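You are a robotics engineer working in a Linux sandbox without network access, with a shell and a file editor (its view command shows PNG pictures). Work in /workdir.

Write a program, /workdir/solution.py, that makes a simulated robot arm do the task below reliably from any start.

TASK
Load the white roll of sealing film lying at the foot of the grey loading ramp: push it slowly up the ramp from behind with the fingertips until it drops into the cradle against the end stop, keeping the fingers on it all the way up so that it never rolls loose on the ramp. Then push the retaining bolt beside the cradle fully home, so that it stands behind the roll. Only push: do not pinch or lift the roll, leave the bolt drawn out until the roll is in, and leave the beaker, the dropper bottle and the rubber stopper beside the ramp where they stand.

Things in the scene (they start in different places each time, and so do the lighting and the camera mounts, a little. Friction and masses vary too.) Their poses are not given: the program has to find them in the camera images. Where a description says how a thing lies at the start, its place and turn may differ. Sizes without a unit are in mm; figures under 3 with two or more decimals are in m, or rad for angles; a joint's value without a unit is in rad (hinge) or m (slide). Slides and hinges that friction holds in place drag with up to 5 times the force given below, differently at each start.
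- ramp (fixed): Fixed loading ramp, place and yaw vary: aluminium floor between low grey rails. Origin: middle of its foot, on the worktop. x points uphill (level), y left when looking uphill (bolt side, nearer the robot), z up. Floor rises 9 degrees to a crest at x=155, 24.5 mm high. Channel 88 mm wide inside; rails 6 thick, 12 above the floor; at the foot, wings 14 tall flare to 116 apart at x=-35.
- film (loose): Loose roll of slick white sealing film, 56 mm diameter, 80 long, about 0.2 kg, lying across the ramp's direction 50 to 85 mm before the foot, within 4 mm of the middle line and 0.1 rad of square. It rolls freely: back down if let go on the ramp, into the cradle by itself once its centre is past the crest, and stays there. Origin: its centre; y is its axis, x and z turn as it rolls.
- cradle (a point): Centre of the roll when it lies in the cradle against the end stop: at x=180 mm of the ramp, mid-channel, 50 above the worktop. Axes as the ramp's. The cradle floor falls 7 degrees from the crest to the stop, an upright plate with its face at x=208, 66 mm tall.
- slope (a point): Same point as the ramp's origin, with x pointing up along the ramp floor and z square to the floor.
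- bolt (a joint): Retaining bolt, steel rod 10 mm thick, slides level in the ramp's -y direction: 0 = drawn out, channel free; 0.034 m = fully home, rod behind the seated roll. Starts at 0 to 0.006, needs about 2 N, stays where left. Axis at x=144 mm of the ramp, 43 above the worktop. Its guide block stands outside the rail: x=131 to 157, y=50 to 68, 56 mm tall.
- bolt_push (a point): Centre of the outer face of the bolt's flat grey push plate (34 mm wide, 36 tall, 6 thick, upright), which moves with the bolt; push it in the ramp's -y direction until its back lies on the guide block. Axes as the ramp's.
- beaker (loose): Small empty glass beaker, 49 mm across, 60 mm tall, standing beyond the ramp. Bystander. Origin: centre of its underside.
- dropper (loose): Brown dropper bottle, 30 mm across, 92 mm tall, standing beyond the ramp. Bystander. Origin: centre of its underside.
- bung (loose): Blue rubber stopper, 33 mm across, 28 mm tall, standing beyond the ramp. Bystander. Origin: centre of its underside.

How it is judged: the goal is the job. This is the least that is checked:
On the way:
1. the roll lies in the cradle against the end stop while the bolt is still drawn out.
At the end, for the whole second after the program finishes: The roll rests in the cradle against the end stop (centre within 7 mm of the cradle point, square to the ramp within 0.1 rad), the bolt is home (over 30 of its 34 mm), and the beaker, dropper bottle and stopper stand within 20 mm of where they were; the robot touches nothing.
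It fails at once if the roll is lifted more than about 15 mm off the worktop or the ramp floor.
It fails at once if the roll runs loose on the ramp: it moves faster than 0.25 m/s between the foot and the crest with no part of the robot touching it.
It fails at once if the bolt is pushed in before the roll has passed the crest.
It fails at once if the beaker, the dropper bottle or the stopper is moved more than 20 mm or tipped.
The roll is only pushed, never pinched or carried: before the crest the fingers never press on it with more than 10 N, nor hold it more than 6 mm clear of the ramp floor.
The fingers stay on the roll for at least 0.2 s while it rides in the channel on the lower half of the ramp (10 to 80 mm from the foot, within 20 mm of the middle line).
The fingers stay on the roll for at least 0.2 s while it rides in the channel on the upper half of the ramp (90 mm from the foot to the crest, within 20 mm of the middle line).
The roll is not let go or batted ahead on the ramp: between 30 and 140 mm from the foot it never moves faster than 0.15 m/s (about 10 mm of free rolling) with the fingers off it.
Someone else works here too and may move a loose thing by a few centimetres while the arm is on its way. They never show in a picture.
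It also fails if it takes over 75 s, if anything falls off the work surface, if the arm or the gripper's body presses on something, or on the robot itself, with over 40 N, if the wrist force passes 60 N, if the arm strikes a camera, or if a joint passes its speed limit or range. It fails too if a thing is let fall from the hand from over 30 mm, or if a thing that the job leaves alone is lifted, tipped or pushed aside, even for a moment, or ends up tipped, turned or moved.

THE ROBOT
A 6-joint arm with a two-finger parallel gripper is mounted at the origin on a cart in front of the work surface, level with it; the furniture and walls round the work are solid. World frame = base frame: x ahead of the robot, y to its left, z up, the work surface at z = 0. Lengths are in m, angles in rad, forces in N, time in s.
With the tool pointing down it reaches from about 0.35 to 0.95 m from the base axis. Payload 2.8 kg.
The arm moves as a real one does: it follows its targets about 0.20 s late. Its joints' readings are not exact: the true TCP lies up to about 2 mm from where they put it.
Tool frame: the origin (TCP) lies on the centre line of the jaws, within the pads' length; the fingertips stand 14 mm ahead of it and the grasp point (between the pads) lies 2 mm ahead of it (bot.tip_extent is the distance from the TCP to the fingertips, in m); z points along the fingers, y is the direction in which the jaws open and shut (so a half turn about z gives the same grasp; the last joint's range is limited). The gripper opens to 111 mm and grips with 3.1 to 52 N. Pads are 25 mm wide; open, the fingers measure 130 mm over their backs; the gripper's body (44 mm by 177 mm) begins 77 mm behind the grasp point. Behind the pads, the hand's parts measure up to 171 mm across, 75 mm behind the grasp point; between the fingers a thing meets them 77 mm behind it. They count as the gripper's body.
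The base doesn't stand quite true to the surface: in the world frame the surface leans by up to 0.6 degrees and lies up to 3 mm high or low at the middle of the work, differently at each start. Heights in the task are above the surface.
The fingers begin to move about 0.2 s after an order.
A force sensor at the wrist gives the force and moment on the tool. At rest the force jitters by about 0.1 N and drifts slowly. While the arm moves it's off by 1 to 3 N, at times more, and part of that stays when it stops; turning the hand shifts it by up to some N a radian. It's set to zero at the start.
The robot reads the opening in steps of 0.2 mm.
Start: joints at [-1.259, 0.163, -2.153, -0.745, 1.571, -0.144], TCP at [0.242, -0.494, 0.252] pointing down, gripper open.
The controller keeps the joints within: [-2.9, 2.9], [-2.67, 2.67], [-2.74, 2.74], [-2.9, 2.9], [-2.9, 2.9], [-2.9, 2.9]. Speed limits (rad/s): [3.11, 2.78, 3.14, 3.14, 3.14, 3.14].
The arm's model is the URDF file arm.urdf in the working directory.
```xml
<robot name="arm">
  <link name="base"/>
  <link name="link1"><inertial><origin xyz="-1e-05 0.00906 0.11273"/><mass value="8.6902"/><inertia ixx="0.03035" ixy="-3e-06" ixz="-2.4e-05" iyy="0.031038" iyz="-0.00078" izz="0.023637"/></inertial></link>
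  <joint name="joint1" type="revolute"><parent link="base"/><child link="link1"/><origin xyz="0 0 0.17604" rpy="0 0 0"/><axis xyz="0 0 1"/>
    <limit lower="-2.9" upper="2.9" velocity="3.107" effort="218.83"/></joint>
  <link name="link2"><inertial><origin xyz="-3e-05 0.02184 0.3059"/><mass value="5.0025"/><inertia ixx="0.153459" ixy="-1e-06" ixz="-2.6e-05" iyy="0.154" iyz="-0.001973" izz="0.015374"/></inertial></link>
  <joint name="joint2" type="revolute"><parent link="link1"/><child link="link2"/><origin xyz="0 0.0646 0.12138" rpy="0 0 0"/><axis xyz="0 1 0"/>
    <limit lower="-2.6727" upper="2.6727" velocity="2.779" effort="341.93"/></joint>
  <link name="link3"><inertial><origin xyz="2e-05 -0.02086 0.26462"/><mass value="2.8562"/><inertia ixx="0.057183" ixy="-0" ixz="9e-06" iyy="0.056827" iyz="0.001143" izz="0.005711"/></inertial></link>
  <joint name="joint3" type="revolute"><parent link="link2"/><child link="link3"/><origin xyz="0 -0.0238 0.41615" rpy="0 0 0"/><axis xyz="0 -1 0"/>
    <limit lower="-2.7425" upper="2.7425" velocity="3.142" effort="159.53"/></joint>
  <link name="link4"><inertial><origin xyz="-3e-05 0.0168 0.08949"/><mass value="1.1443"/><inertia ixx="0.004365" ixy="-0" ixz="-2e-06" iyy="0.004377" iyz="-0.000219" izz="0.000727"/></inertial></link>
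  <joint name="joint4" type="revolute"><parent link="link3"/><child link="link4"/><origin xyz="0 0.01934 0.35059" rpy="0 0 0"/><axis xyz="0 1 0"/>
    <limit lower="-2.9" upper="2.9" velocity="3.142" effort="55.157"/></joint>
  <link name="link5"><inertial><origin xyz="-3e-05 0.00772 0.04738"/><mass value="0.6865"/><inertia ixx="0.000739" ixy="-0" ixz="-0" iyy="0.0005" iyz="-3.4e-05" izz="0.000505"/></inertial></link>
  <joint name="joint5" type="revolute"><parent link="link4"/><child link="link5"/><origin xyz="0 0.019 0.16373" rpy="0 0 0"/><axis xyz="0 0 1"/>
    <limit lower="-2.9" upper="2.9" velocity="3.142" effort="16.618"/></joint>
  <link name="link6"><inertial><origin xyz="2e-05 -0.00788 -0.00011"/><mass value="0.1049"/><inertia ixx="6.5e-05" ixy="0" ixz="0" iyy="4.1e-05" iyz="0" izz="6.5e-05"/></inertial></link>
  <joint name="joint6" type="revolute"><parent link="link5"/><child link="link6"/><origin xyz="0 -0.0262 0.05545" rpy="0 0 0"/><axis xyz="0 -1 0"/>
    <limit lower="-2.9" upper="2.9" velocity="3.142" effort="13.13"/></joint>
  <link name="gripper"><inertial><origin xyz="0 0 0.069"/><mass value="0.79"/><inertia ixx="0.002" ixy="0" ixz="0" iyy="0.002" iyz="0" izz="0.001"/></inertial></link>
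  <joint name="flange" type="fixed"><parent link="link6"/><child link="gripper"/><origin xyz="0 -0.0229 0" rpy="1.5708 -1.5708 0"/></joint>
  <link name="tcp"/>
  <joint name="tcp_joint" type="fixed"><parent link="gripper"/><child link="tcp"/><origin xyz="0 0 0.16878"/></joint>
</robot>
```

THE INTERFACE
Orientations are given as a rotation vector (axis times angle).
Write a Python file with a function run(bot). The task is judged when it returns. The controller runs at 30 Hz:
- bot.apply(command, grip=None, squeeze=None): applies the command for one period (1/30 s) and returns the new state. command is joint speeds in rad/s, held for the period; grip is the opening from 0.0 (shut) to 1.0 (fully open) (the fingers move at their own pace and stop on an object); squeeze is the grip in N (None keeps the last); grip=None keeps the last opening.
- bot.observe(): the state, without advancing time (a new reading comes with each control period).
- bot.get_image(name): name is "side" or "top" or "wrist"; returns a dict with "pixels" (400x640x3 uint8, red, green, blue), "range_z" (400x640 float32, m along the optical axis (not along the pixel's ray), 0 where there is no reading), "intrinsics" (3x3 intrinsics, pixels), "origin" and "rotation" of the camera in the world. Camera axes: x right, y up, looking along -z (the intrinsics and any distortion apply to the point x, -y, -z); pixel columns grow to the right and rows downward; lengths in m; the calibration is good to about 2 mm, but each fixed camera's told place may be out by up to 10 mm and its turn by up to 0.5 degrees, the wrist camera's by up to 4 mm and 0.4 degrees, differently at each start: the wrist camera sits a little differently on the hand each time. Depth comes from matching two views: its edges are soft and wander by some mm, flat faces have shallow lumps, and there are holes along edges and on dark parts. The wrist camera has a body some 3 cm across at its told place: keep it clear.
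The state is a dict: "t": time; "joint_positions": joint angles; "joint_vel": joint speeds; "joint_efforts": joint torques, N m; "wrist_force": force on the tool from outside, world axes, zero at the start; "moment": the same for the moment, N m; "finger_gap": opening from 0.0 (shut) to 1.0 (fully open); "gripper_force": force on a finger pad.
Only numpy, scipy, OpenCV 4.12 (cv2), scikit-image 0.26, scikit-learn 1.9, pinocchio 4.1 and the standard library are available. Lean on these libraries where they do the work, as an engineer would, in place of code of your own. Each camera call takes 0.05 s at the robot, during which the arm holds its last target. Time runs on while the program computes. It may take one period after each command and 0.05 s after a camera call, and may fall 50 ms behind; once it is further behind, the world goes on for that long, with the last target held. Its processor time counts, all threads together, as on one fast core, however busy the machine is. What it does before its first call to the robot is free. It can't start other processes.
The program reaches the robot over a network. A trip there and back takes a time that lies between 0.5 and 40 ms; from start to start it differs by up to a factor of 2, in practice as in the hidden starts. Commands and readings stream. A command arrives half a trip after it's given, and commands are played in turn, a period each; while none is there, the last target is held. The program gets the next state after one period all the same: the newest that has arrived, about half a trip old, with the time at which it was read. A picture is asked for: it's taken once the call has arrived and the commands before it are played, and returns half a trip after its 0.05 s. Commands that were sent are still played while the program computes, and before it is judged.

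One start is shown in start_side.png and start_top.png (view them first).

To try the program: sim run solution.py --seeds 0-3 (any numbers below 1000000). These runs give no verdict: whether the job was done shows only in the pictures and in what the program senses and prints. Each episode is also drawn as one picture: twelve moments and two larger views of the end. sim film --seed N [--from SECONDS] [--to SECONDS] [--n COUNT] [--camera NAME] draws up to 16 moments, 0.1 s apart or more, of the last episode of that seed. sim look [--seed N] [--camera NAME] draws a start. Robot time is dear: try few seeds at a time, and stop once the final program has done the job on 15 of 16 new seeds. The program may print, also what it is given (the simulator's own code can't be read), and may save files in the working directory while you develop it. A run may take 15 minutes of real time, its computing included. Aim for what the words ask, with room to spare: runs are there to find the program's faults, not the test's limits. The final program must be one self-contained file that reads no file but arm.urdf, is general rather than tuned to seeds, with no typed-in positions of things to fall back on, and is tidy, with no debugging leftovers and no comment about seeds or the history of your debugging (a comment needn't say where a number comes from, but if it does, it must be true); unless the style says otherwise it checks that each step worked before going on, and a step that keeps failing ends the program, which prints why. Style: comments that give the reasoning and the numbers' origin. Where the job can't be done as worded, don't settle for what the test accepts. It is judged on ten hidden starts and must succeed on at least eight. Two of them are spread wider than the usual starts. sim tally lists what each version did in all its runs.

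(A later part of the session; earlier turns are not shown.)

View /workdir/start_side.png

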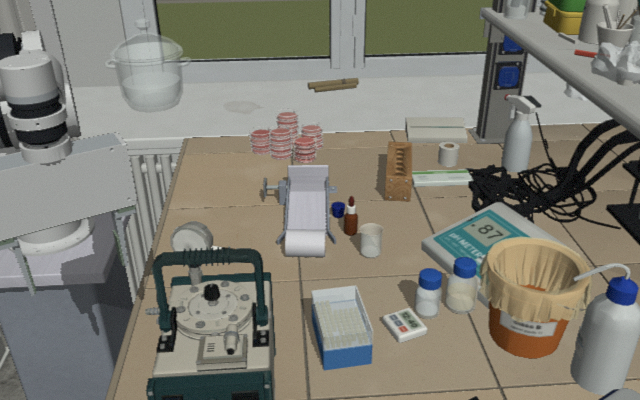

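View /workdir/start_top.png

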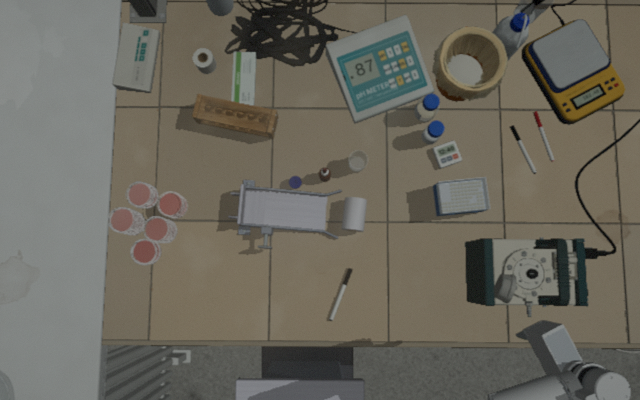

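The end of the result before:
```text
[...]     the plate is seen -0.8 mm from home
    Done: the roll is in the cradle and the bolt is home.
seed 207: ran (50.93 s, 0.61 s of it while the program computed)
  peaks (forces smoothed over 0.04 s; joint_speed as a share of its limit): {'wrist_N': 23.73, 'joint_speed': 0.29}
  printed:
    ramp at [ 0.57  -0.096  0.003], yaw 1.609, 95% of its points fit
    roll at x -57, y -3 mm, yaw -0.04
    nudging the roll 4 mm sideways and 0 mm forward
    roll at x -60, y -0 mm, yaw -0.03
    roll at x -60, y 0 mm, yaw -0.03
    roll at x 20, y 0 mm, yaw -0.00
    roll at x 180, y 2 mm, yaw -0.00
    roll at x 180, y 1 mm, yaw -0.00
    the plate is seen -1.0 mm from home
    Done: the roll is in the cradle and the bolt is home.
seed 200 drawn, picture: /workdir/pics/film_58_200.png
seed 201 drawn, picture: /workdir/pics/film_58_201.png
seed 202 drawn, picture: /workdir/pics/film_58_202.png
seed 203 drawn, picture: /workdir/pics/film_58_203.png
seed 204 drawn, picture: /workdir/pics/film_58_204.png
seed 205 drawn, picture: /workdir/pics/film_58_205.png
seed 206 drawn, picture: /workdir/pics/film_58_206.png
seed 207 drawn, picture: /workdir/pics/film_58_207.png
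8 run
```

```bash
cd /workdir; sim run solution.py --seeds 208-215 | tee dev/f3.txt; for s in $(seq 200 215); do sim look --seed $s --camera top; done; ls pics | tail -40
```

```text
seed 208: ran (43.28 s, 0.43 s of it while the program computed)
  peaks (forces smoothed over 0.04 s; joint_speed as a share of its limit): {'wrist_N': 30.12, 'joint_speed': 0.29}
  printed:
    ramp at [ 0.668 -0.184  0.003], yaw 1.600, 96% of its points fit
    roll at x -53, y -0 mm, yaw 0.09
    roll at x -53, y 1 mm, yaw 0.09
    roll at x 20, y 3 mm, yaw -0.00
    roll at x 180, y 4 mm, yaw -0.00
    roll at x 179, y 3 mm, yaw -0.01
    the plate is seen -0.7 mm from home
    Done: the roll is in the cradle and the bolt is home.
seed 209: ran (44.93 s, 0.42 s of it while the program computed)
  peaks (forces smoothed over 0.04 s; joint_speed as a share of its limit): {'wrist_N': 27.14, 'joint_speed': 0.29}
  printed:
    ramp at [ 0.622 -0.03   0.003], yaw 1.416, 95% of its points fit
    roll at x -81, y 1 mm, yaw 0.04
    roll at x -81, y 1 mm, yaw 0.04
    roll at x 20, y 3 mm, yaw 0.00
    roll at x 180, y 5 mm, yaw -0.00
    roll at x 180, y 4 mm, yaw 0.00
    the plate is seen -0.6 mm from home
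    Done: the roll is in the cradle and the bolt is home.
seed 210: ran (45.6 s, 0.46 s of it while the program computed)
  peaks (forces smoothed over 0.04 s; joint_speed as a share of its limit): {'wrist_N': 22.91, 'joint_speed': 0.29}
  printed:
    ramp at [ 0.594 -0.009 -0.001], yaw 1.633, 95% of its points fit
    roll at x -85, y -0 mm, yaw -0.01
    roll at x -85, y 0 mm, yaw -0.01
    roll at x 20, y 1 mm, yaw 0.01
    roll at x 180, y 2 mm, yaw -0.01
    roll at x 180, y 1 mm, yaw -0.00
    the plate is seen -1.6 mm from home
    Done: the roll is in the cradle and the bolt is home.
seed 211: ran (44.64 s, 0.3 s of it while the program computed)
  peaks (forces smoothed over 0.04 s; joint_speed as a share of its limit): {'wrist_N': 24.82, 'joint_speed': 0.29}
  printed:
    ramp at [ 0.601 -0.14  -0.001], yaw 1.632, 95% of its points fit
    roll at x -74, y 2 mm, yaw 0.01
    roll at x -74, y 2 mm, yaw 0.01
    roll at x 20, y 3 mm, yaw -0.00
    roll at x 180, y 4 mm, yaw -0.00
    roll at x 180, y 4 mm, yaw -0.00
    the plate is seen -0.6 mm from home
    Done: the roll is in the cradle and the bolt is home.
seed 212: ran (44.48 s, 0.51 s of it while the program computed)
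  peaks (forces smoothed over 0.04 s; joint_speed as a share of its limit): {'wrist_N': 29.33, 'joint_speed': 0.29}
  printed:
    ramp at [ 0.646 -0.19   0.005], yaw 1.688, 96% of its points fit
    roll at x -79, y -4 mm, yaw 0.03
    roll at x -79, y -4 mm, yaw 0.03
    roll at x 19, y -1 mm, yaw 0.01
    roll at x 180, y 0 mm, yaw -0.00
    roll at x 181, y -0 mm, yaw 0.00
    the plate is seen -0.1 mm from home
    Done: the roll is in the cradle and the bolt is home.
seed 213: ran (51.56 s, 0.4 s of it while the program computed)
  peaks (forces smoothed over 0.04 s; joint_speed as a share of its limit): {'wrist_N': 28.24, 'joint_speed': 0.29}
  printed:
    ramp at [ 0.659 -0.052  0.001], yaw 1.545, 95% of its points fit
    roll at x -72, y -0 mm, yaw -0.09
    nudging the roll 4 mm sideways and 0 mm forward
    roll at x -75, y 2 mm, yaw -0.03
    roll at x -76, y 3 mm, yaw -0.03
    roll at x 20, y 3 mm, yaw -0.00
    roll at x 180, y 4 mm, yaw 0.00
    roll at x 179, y 3 mm, yaw 0.00
    the plate is seen -1.1 mm from home
    Done: the roll is in the cradle and the bolt is home.
seed 214: ran (51.85 s, 0.49 s of it while the program computed)
  peaks (forces smoothed over 0.04 s; joint_speed as a share of its limit): {'wrist_N': 25.55, 'joint_speed': 0.29}
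  printed:
    ramp at [ 0.56  -0.052 -0.001], yaw 1.724, 95% of its points fit
    roll at x -69, y 1 mm, yaw -0.09
    nudging the roll 4 mm sideways and 0 mm forward
    roll at x -71, y 5 mm, yaw -0.08
    roll at x -71, y 5 mm, yaw -0.08
    roll at x 20, y 1 mm, yaw 0.00
    roll at x 180, y 2 mm, yaw -0.00
    roll at x 180, y 2 mm, yaw 0.00
    the plate is seen 0.6 mm from home
    Done: the roll is in the cradle and the bolt is home.
seed 215: ran (44.09 s, 0.65 s of it while the program computed)
  peaks (forces smoothed over 0.04 s; joint_speed as a share of its limit): {'wrist_N': 25.28, 'joint_speed': 0.29}
  printed:
    ramp at [ 0.613 -0.187 -0.   ], yaw 1.713, 96% of its points fit
    roll at x -67, y -4 mm, yaw 0.01
    roll at x -66, y -4 mm, yaw 0.01
    roll at x 19, y -3 mm, yaw 0.00
    roll at x 180, y -1 mm, yaw -0.00
    roll at x 181, y -2 mm, yaw -0.00
    the plate is seen -1.1 mm from home
    Done: the roll is in the cradle and the bolt is home.
seed 208 drawn, picture: /workdir/pics/film_66_208.png
seed 209 drawn, picture: /workdir/pics/film_66_209.png
seed 210 drawn, picture: /workdir/pics/film_66_210.png
seed 211 drawn, picture: /workdir/pics/film_66_211.png
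seed 212 drawn, picture: /workdir/pics/film_66_212.png
seed 213 drawn, picture: /workdir/pics/film_66_213.png
seed 214 drawn, picture: /workdir/pics/film_66_214.png
seed 215 drawn, picture: /workdir/pics/film_66_215.png
8 run
picture: /workdir/pics/look_1.png
picture: /workdir/pics/look_2.png
picture: /workdir/pics/look_3.png
picture: /workdir/pics/look_4.png
picture: /workdir/pics/look_5.png
picture: /workdir/pics/look_6.png
picture: /workdir/pics/look_7.png
picture: /workdir/pics/look_8.png
picture: /workdir/pics/look_9.png
picture: /workdir/pics/look_10.png
picture: /workdir/pics/look_11.png
picture: /workdir/pics/look_12.png
picture: /workdir/pics/look_13.png
picture: /workdir/pics/look_14.png
picture: /workdir/pics/look_15.png
picture: /workdir/pics/look_16.png
film_48_103.png
film_48_104.png
film_48_105.png
film_48_106.png
film_48_107.png
film_49_103.png
film_50_107.png
film_58_200.png
film_58_201.png
film_58_202.png
film_58_203.png
film_58_204.png
film_58_205.png
film_58_206.png
film_58_207.png
film_66_208.png
film_66_209.png
film_66_210.png
film_66_211.png
film_66_212.png
film_66_213.png
film_66_214.png
film_66_215.png
look_1.png
look_10.png
look_11.png
look_12.png
look_13.png
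look_14.png
look_15.png
look_16.png
look_2.png
look_3.png
look_4.png
look_5.png
look_6.png
look_7.png
look_8.png
look_9.png
part_0_2.png
```

```bash
cd /workdir; python3 - <<'E'
import cv2,glob,numpy as np
print(cv2.imread('pics/look_1.png').shape)
ts=[]
for k,s in enumerate(range(200,216)):
    f=cv2.imread(glob.glob('pics/film_*_%d.png'%s)[0]);l=cv2.imread('pics/look_%d.png'%(k+1))
    end=f[675:,600:];w=f[675:,:600]
    # the look picture, brought to the film's scale by matching the fixed clutter
    o=cv2.SIFT_create();k1,d1=o.detectAndCompute(l,None);k2,d2=o.detectAndCompute(end,None)
    m=[a for a,b in cv2.BFMatcher().knnMatch(d1,d2,k=2) if a.distance<.7*b.distance]
    A,_=cv2.estimateAffinePartial2D(np.float32([k1[a.queryIdx].pt for a in m]),np.float32([k2[a.trainIdx].pt for a in m]))
    l=cv2.warpAffine(l,A,(600,450))
    c=lambda i:cv2.resize(i[110:290,220:460],(320,240),interpolation=cv2.INTER_CUBIC)
    t=np.hstack([c(l),c(end),w[60:300,170:490]]);cv2.putText(t,str(s),(4,18),0,.6,(0,255,255),2);ts.append(t)
cv2.imwrite('dev/m.png',np.vstack([np.hstack(ts[i:i+2]) for i in range(0,16,2)]))
E
sim tally; md5sum solution.py; sed -n '/^def survey/,$p' solution.py
```

View /workdir/dev/m.png

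```text
(400, 640, 3)
version 1, dev/grab.py: 12 runs, on seeds 0-11; peak wrist force 0 N, highest fall 0 mm, largest shift of a thing to be left alone 0 mm
version 2, dev/t1.py: 4 runs, on seeds 0-3; peak wrist force 1 N, highest fall 0 mm, largest shift of a thing to be left alone 0 mm
version 3, dev/t2.py: 4 runs, on seeds 0-3; peak wrist force 20 N, highest fall 0 mm, largest shift of a thing to be left alone 0 mm
version 4, dev/t3.py: 4 runs, on seeds 0-3; peak wrist force 4 N, highest fall 1 mm, largest shift of a thing to be left alone 0 mm
version 5, dev/t3.py: 4 runs, on seeds 0-3; peak wrist force 30 N, highest fall 1 mm, largest shift of a thing to be left alone 0 mm
version 6, dev/t4.py: 2 runs, on seeds 1-2; peak wrist force 7 N, highest fall 1 mm, largest shift of a thing to be left alone 0 mm
version 7, dev/t2.py: 8 runs, on seeds 4-11; peak wrist force 30 N, highest fall 0 mm, largest shift of a thing to be left alone 0 mm
version 8, dev/t5.py: 2 runs, on seeds 0-1; peak wrist force 25 N, highest fall 1 mm, largest shift of a thing to be left alone 0 mm
version 9, solution.py: 8 runs, on seeds 100-107; peak wrist force 29 N, highest fall 0 mm, largest shift of a thing to be left alone 0 mm
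version 10, dev/t5.py: 2 runs, on seeds 103,107; peak wrist force 26 N, highest fall 0 mm, largest shift of a thing to be left alone 0 mm
version 11, solution.py as it stands: 16 runs, on seeds 200-215; peak wrist force 30 N, highest fall 0 mm, largest shift of a thing to be left alone 0 mm
2fc60165e68000491d3649e25e36b52e  solution.py
def survey(hand):
    """Bring the hand over the ramp and make the ramp's frame the hand's."""
    ramp = search_ramp(point_cloud(hand.bot.get_image("top")))
    view = hand_pose(0.07, 0.0, SURVEY_Z)       # puts wings, bolt and stop in one picture
    over = ramp.act(view[:3])[:2]
    hand.travel(raised(hand.pose(), TRANSIT_Z), speed=0.2)
    hand.travel(hand_pose(*over, TRANSIT_Z, heading(ramp)), speed=0.3)
    hand.frame = ramp
    hand.travel(view, speed=0.25)
    hand.calibrate_camera()
    for _ in range(TRIES):
        correction, share = fit_ramp(pin.SE3.Identity(), hand.look())
        hand.frame = hand.frame * correction
        if share > 0.8:     # a true fit leaves out only the blurred edges, some 5 % of the points
            print(f"ramp at {np.round(hand.frame.translation, 3)}, yaw {heading(hand.frame):.3f},"
                  f" {share:.0%} of its points fit")
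            return
        hand.travel(view)
    raise Failure("what the wrist camera sees does not fit the ramp's shape")


def see_roll(hand):
    """The roll and the points it was found in; the roll is None if it is not in view."""
    for _ in range(2):      # the depth's noise and holes differ from picture to picture
        points = hand.look()
        roll = find_roll(points)
        if roll is not None:
            print(f"roll at x {roll.x * 1000:.0f}, y {roll.y * 1000:.0f} mm, yaw {roll.yaw:.2f}")
            break
    return roll, points


def miss(roll):
    """How far off the middle the roll will reach the foot: on the level it keeps its heading."""
    if roll.x > WING_X / 2:     # its front is between the rails already
        return 0.0
    return abs(roll.y - roll.x * np.tan(roll.yaw))


def in_channel(roll, x):
    """Whether it lies square in the channel with its centre at x (it is measured to about 2)."""
    return (roll is not None and abs(roll.x - x) < 0.005 and abs(roll.y) < 0.007
            and abs(roll.yaw) < 0.06)


def behind(roll_x, y=0.0):
    """The pose in which the fingers just touch a square roll centred at roll_x."""
    z = PUSH_Z + floor_height(min(roll_x, CREST_X))
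    return hand_pose(roll_x - ROLL_RADIUS - FINGER_HALF_WIDTH, y, z)


def centring_shift(roll, least):
    """The slide along y, of at least this length, that best lines the roll up with the channel."""
    shifts = np.arange(-0.06, 0.06, 0.0005)
    shifts = shifts[np.abs(shifts) >= least]
    # The flat pad also squares the roll: in trials by some 0.008 rad per mm, up to 0.15 rad.
    turns = np.minimum(8 * np.abs(shifts), min(0.15, abs(roll.yaw))) * np.sign(roll.yaw)
    return shifts[np.argmin(np.abs(roll.y + shifts - roll.x * np.tan(roll.yaw - turns)))]


def nudge(hand, roll, points, forward):
    """Line the roll up by sliding it along its axis with one pad on its end face. As it rolls
    freely, the pad's friction can take it forward at the same time, if the slide is not too short.

    The jaws stay 16 wider than the roll, so only one finger ever touches it.
    Returns False, without moving, if there is no room for the fingers.
    """
    shift = centring_shift(roll, least=0.006 if forward else 0.002)
    # The pad bears above the axis, where the roll moves faster than its centre (about twice, as
    # measured). Start behind the middle of the end face by half of what the pad will gain on it.
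    stroke = 2 * forward
    side = -np.sign(shift)
    skew = FINGER_HALF_WIDTH * abs(np.tan(roll.yaw))
    gap = min(ROLL_LENGTH / np.cos(roll.yaw) + 2 * skew + 0.016, FULL_GAP)
    end_x = roll.x - side * ROLL_LENGTH / 2 * np.sin(roll.yaw)
    end_y = roll.y + side * ROLL_LENGTH / 2 * np.cos(roll.yaw)
    # The fingertips are 4 higher than for pushing, to pass well over the wings (14).
    touch = hand_pose(end_x - (stroke - forward) / 2, end_y - side * gap / 2, PUSH_Z + 0.004)
    start, finish = touch + hand_pose(y=side * (0.006 + skew)), touch + hand_pose(stroke, shift)
    if not all(has_room(points, roll, pose, gap) for pose in np.linspace(start, finish, 5)):
        return False
    print(f"nudging the roll {shift * 1000:.0f} mm sideways and {forward * 1000:.0f} mm forward")
    hand.set_gap(gap)
    if hand.lower(start):
        hand.move(touch, finish, speed=ENTRY_SPEED, force_limit=ROLL_FORCE)
        hand.move(hand.pose() + hand_pose(y=side * 0.006), speed=ENTRY_SPEED)
        hand.rise()
    return True


def push_start(roll, points):
    """A free pose just behind the roll, or None. Stands off by 12, less if things are close."""
    skew = (PUSH_GAP / 2 + FINGER_THICKNESS) * abs(np.tan(roll.yaw))    # one end lies further back
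    poses = [behind(roll.x - skew - standoff, roll.y) for standoff in (0.012, 0.008, 0.004)]
    return next((pose for pose in poses if has_room(points, roll, pose, PUSH_GAP)), None)


def get_behind_roll(hand):
    """Set the fingers down just behind the roll, with the roll lined up with the channel."""
    # A round costs up to 9 s, so the later ones leave more to the wings.
    for slack in [CLEAN_ENTRY] * 2 + [WORST_ENTRY] * TRIES:
        # From here the camera sees the foot and, between the open fingers, what is behind the roll.
        hand.order_gap(FULL_GAP)
        hand.travel(hand_pose(-0.14, 0.0, SURVEY_Z), speed=0.2)
        hand.set_gap(FULL_GAP)
        roll, points = see_roll(hand)
        if roll is None:
            continue
        start = push_start(roll, points)
        if start is None or miss(roll) > slack:
            # Where something stands too close behind it, 20 forward makes room for the fingers.
            if nudge(hand, roll, points, forward=0.02 if start is None else 0.0):
                continue
            if start is None or miss(roll) > WORST_ENTRY:
                raise Failure("the roll needs a nudge, but there is no room for the fingers")
        hand.set_gap(PUSH_GAP)
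        if not hand.lower(start):
            continue
        # Someone may have moved the roll meanwhile, so the last word is a look from down here.
        now, _ = see_roll(hand)
        if now is not None and abs(now.y - roll.y) < 0.005 and miss(now) < miss(roll) + 0.003:
            return
        hand.rise()
    raise Failure("the roll was not found lying lined up with the ramp")


def climb(hand):
    """Push the roll up the ramp. Says whether it is over the crest; the fingers stay behind it."""
    hand.tare()
    # Pause 20 up the slope, where its weight holds it on the fingers, to see that it ran in true.
    if not hand.move(behind(0.0), behind(0.02), speed=ENTRY_SPEED, force_limit=ROLL_FORCE):
        return False
    if not in_channel(see_roll(hand)[0], 0.02):
        return False
    # Follow it well over the crest, but stop 8 short of pressing it against the stop.
    if hand.move(behind(CREST_X), behind(CRADLE_X - 0.008), speed=PUSH_SPEED,
                 force_limit=ROLL_FORCE):
        hand.settle()
        return True
    roll, _ = see_roll(hand)
    return roll is not None and roll.x > CREST_X


def load_roll(hand):
    """Bring the roll into the cradle, and the hand up above the ramp."""
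    for _ in range(TRIES):
        get_behind_roll(hand)
        start = hand.pose()
        if climb(hand):
            hand.move(hand.pose() - hand_pose(x=0.012), speed=0.05)     # not to rub it in rising
            hand.rise()
            return
        # Lifting the fingers here would let it run loose, so lead it back down to the level.
        print("the roll did not go up cleanly: leading it back down")
        way_down = [behind(0.0), start] if hand.pose()[0] > behind(0.0)[0] else [start]
        hand.move(*way_down, speed=PUSH_SPEED)
        hand.rise()
    raise Failure("the roll does not go up the ramp")


def inspect_cradle(hand):
    """See that the roll lies against the stop; returns the y of the bolt's plate."""
    for _ in range(TRIES):      # it may still be rocking
        roll, points = see_roll(hand)
        if in_channel(roll, CRADLE_X):
            return find_plate(points)
    raise Failure("the roll is not seen lying in the cradle against the stop")


def bolt_lean(ramp, plate_y):
    """The bolt points at the robot and can be too near its base for an upright hand, so lean over
    the ramp enough to keep the wrist out. At 30 degrees, the most, the body clears the roll by 15.
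    """
    radius = np.hypot(*ramp.act(np.array([BOLT_X, plate_y + 0.025, 0.0]))[:2])    # at the run-up
    return np.arcsin(np.clip((UPRIGHT_RADIUS - radius) / WRIST_TO_TIPS, 0.0, 0.5))


def at_plate(plate_y, lean):
    """The pose in which the fingers, facing the ramp, touch the plate (leaning: its top edge)."""
    reach = FINGER_HALF_WIDTH / np.cos(lean) + (PLATE_TOP_Z - BOLT_Z) * np.tan(lean)
    return hand_pose(BOLT_X, plate_y + reach, BOLT_Z, -np.pi / 2, lean)


def push_bolt(hand):
    """Push the bolt to its stop with the shut fingers, once the roll is seen to be in."""
    hand.order_gap(0.0)
    plate_y = inspect_cradle(hand)
    hand.set_gap(0.0)
    lean = bolt_lean(hand.frame, plate_y)
    # Turn and lean here, over the ramp, before going any nearer to the base.
    hand.travel(hand_pose(*hand.pose()[:3], -np.pi / 2, lean))
    for _ in range(TRIES):
        if not hand.lower(at_plate(plate_y + 0.012, lean)):
            plate_y = find_plate(hand.look())
            continue
        hand.settle(0.3)
        hand.tare()
        # The arm is stiff and 0.2 s late, so creep the last 4 until the stop is felt. Only the
        # force along the bolt counts: the pads' friction can add as much again across it.
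        guard = dict(force_limit=BOLT_FORCE, axes=[1])
        if hand.move(at_plate(PLATE_HOME_Y + 0.004, lean), speed=0.015, **guard):
            hand.move(at_plate(PLATE_HOME_Y - 0.006, lean), speed=0.003, **guard)
        hand.move(hand.pose() + hand_pose(y=0.012), speed=0.05)
        hand.rise()
        # Step downhill, so that the whole roll is in view and the fingers do not hide the plate.
        hand.travel(hand_pose(BOLT_X - 0.035, 0.06, HOVER_Z, -np.pi / 2, lean))
        plate_y = inspect_cradle(hand)
        print(f"the plate is seen {(plate_y - PLATE_HOME_Y) * 1000:.1f} mm from home")
        if plate_y < PLATE_HOME_Y + 0.002:          # it is measured to about 2
            return
    raise Failure("the bolt does not go home")


def run(bot):
    cv2.setNumThreads(1)    # all threads' time counts, so more of them gain nothing
    hand = Hand(bot, pin.buildModelFromUrdf("arm.urdf"))
    try:
        survey(hand)
        load_roll(hand)
        push_bolt(hand)
        print("Done: the roll is in the cradle and the bolt is home.")
    except Failure as failure:
        print(f"Stopped: {failure}")
```

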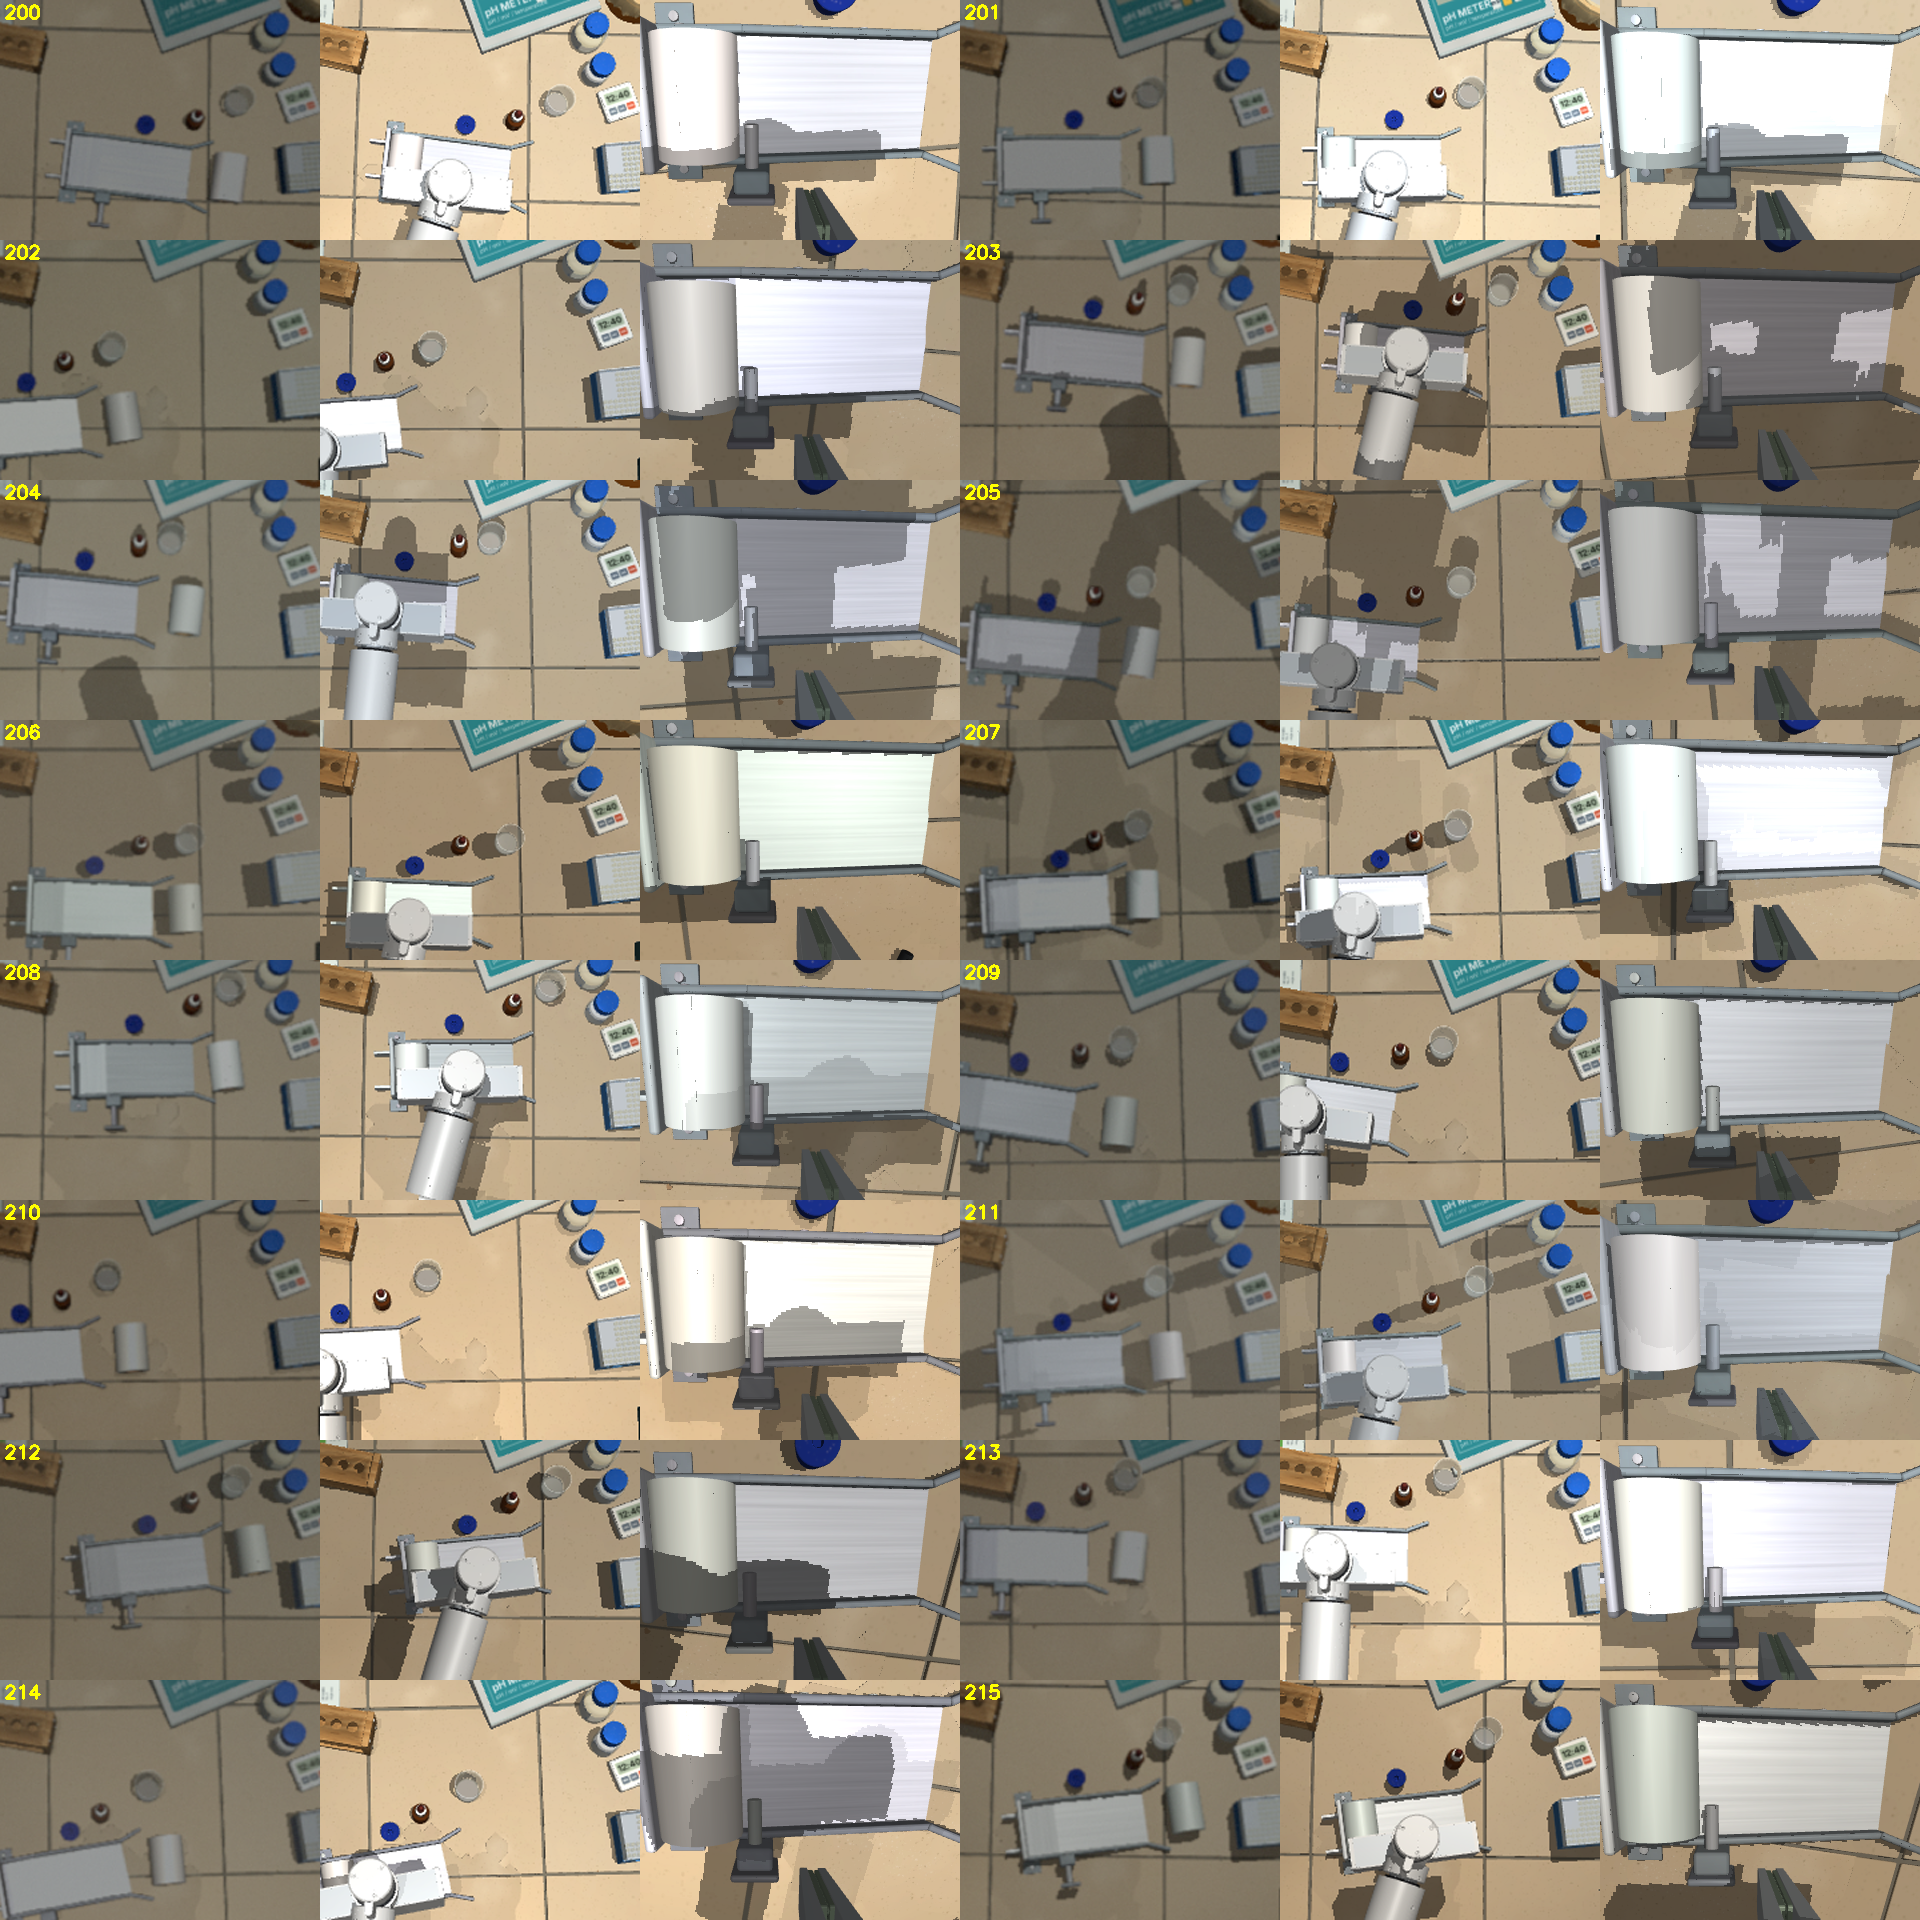

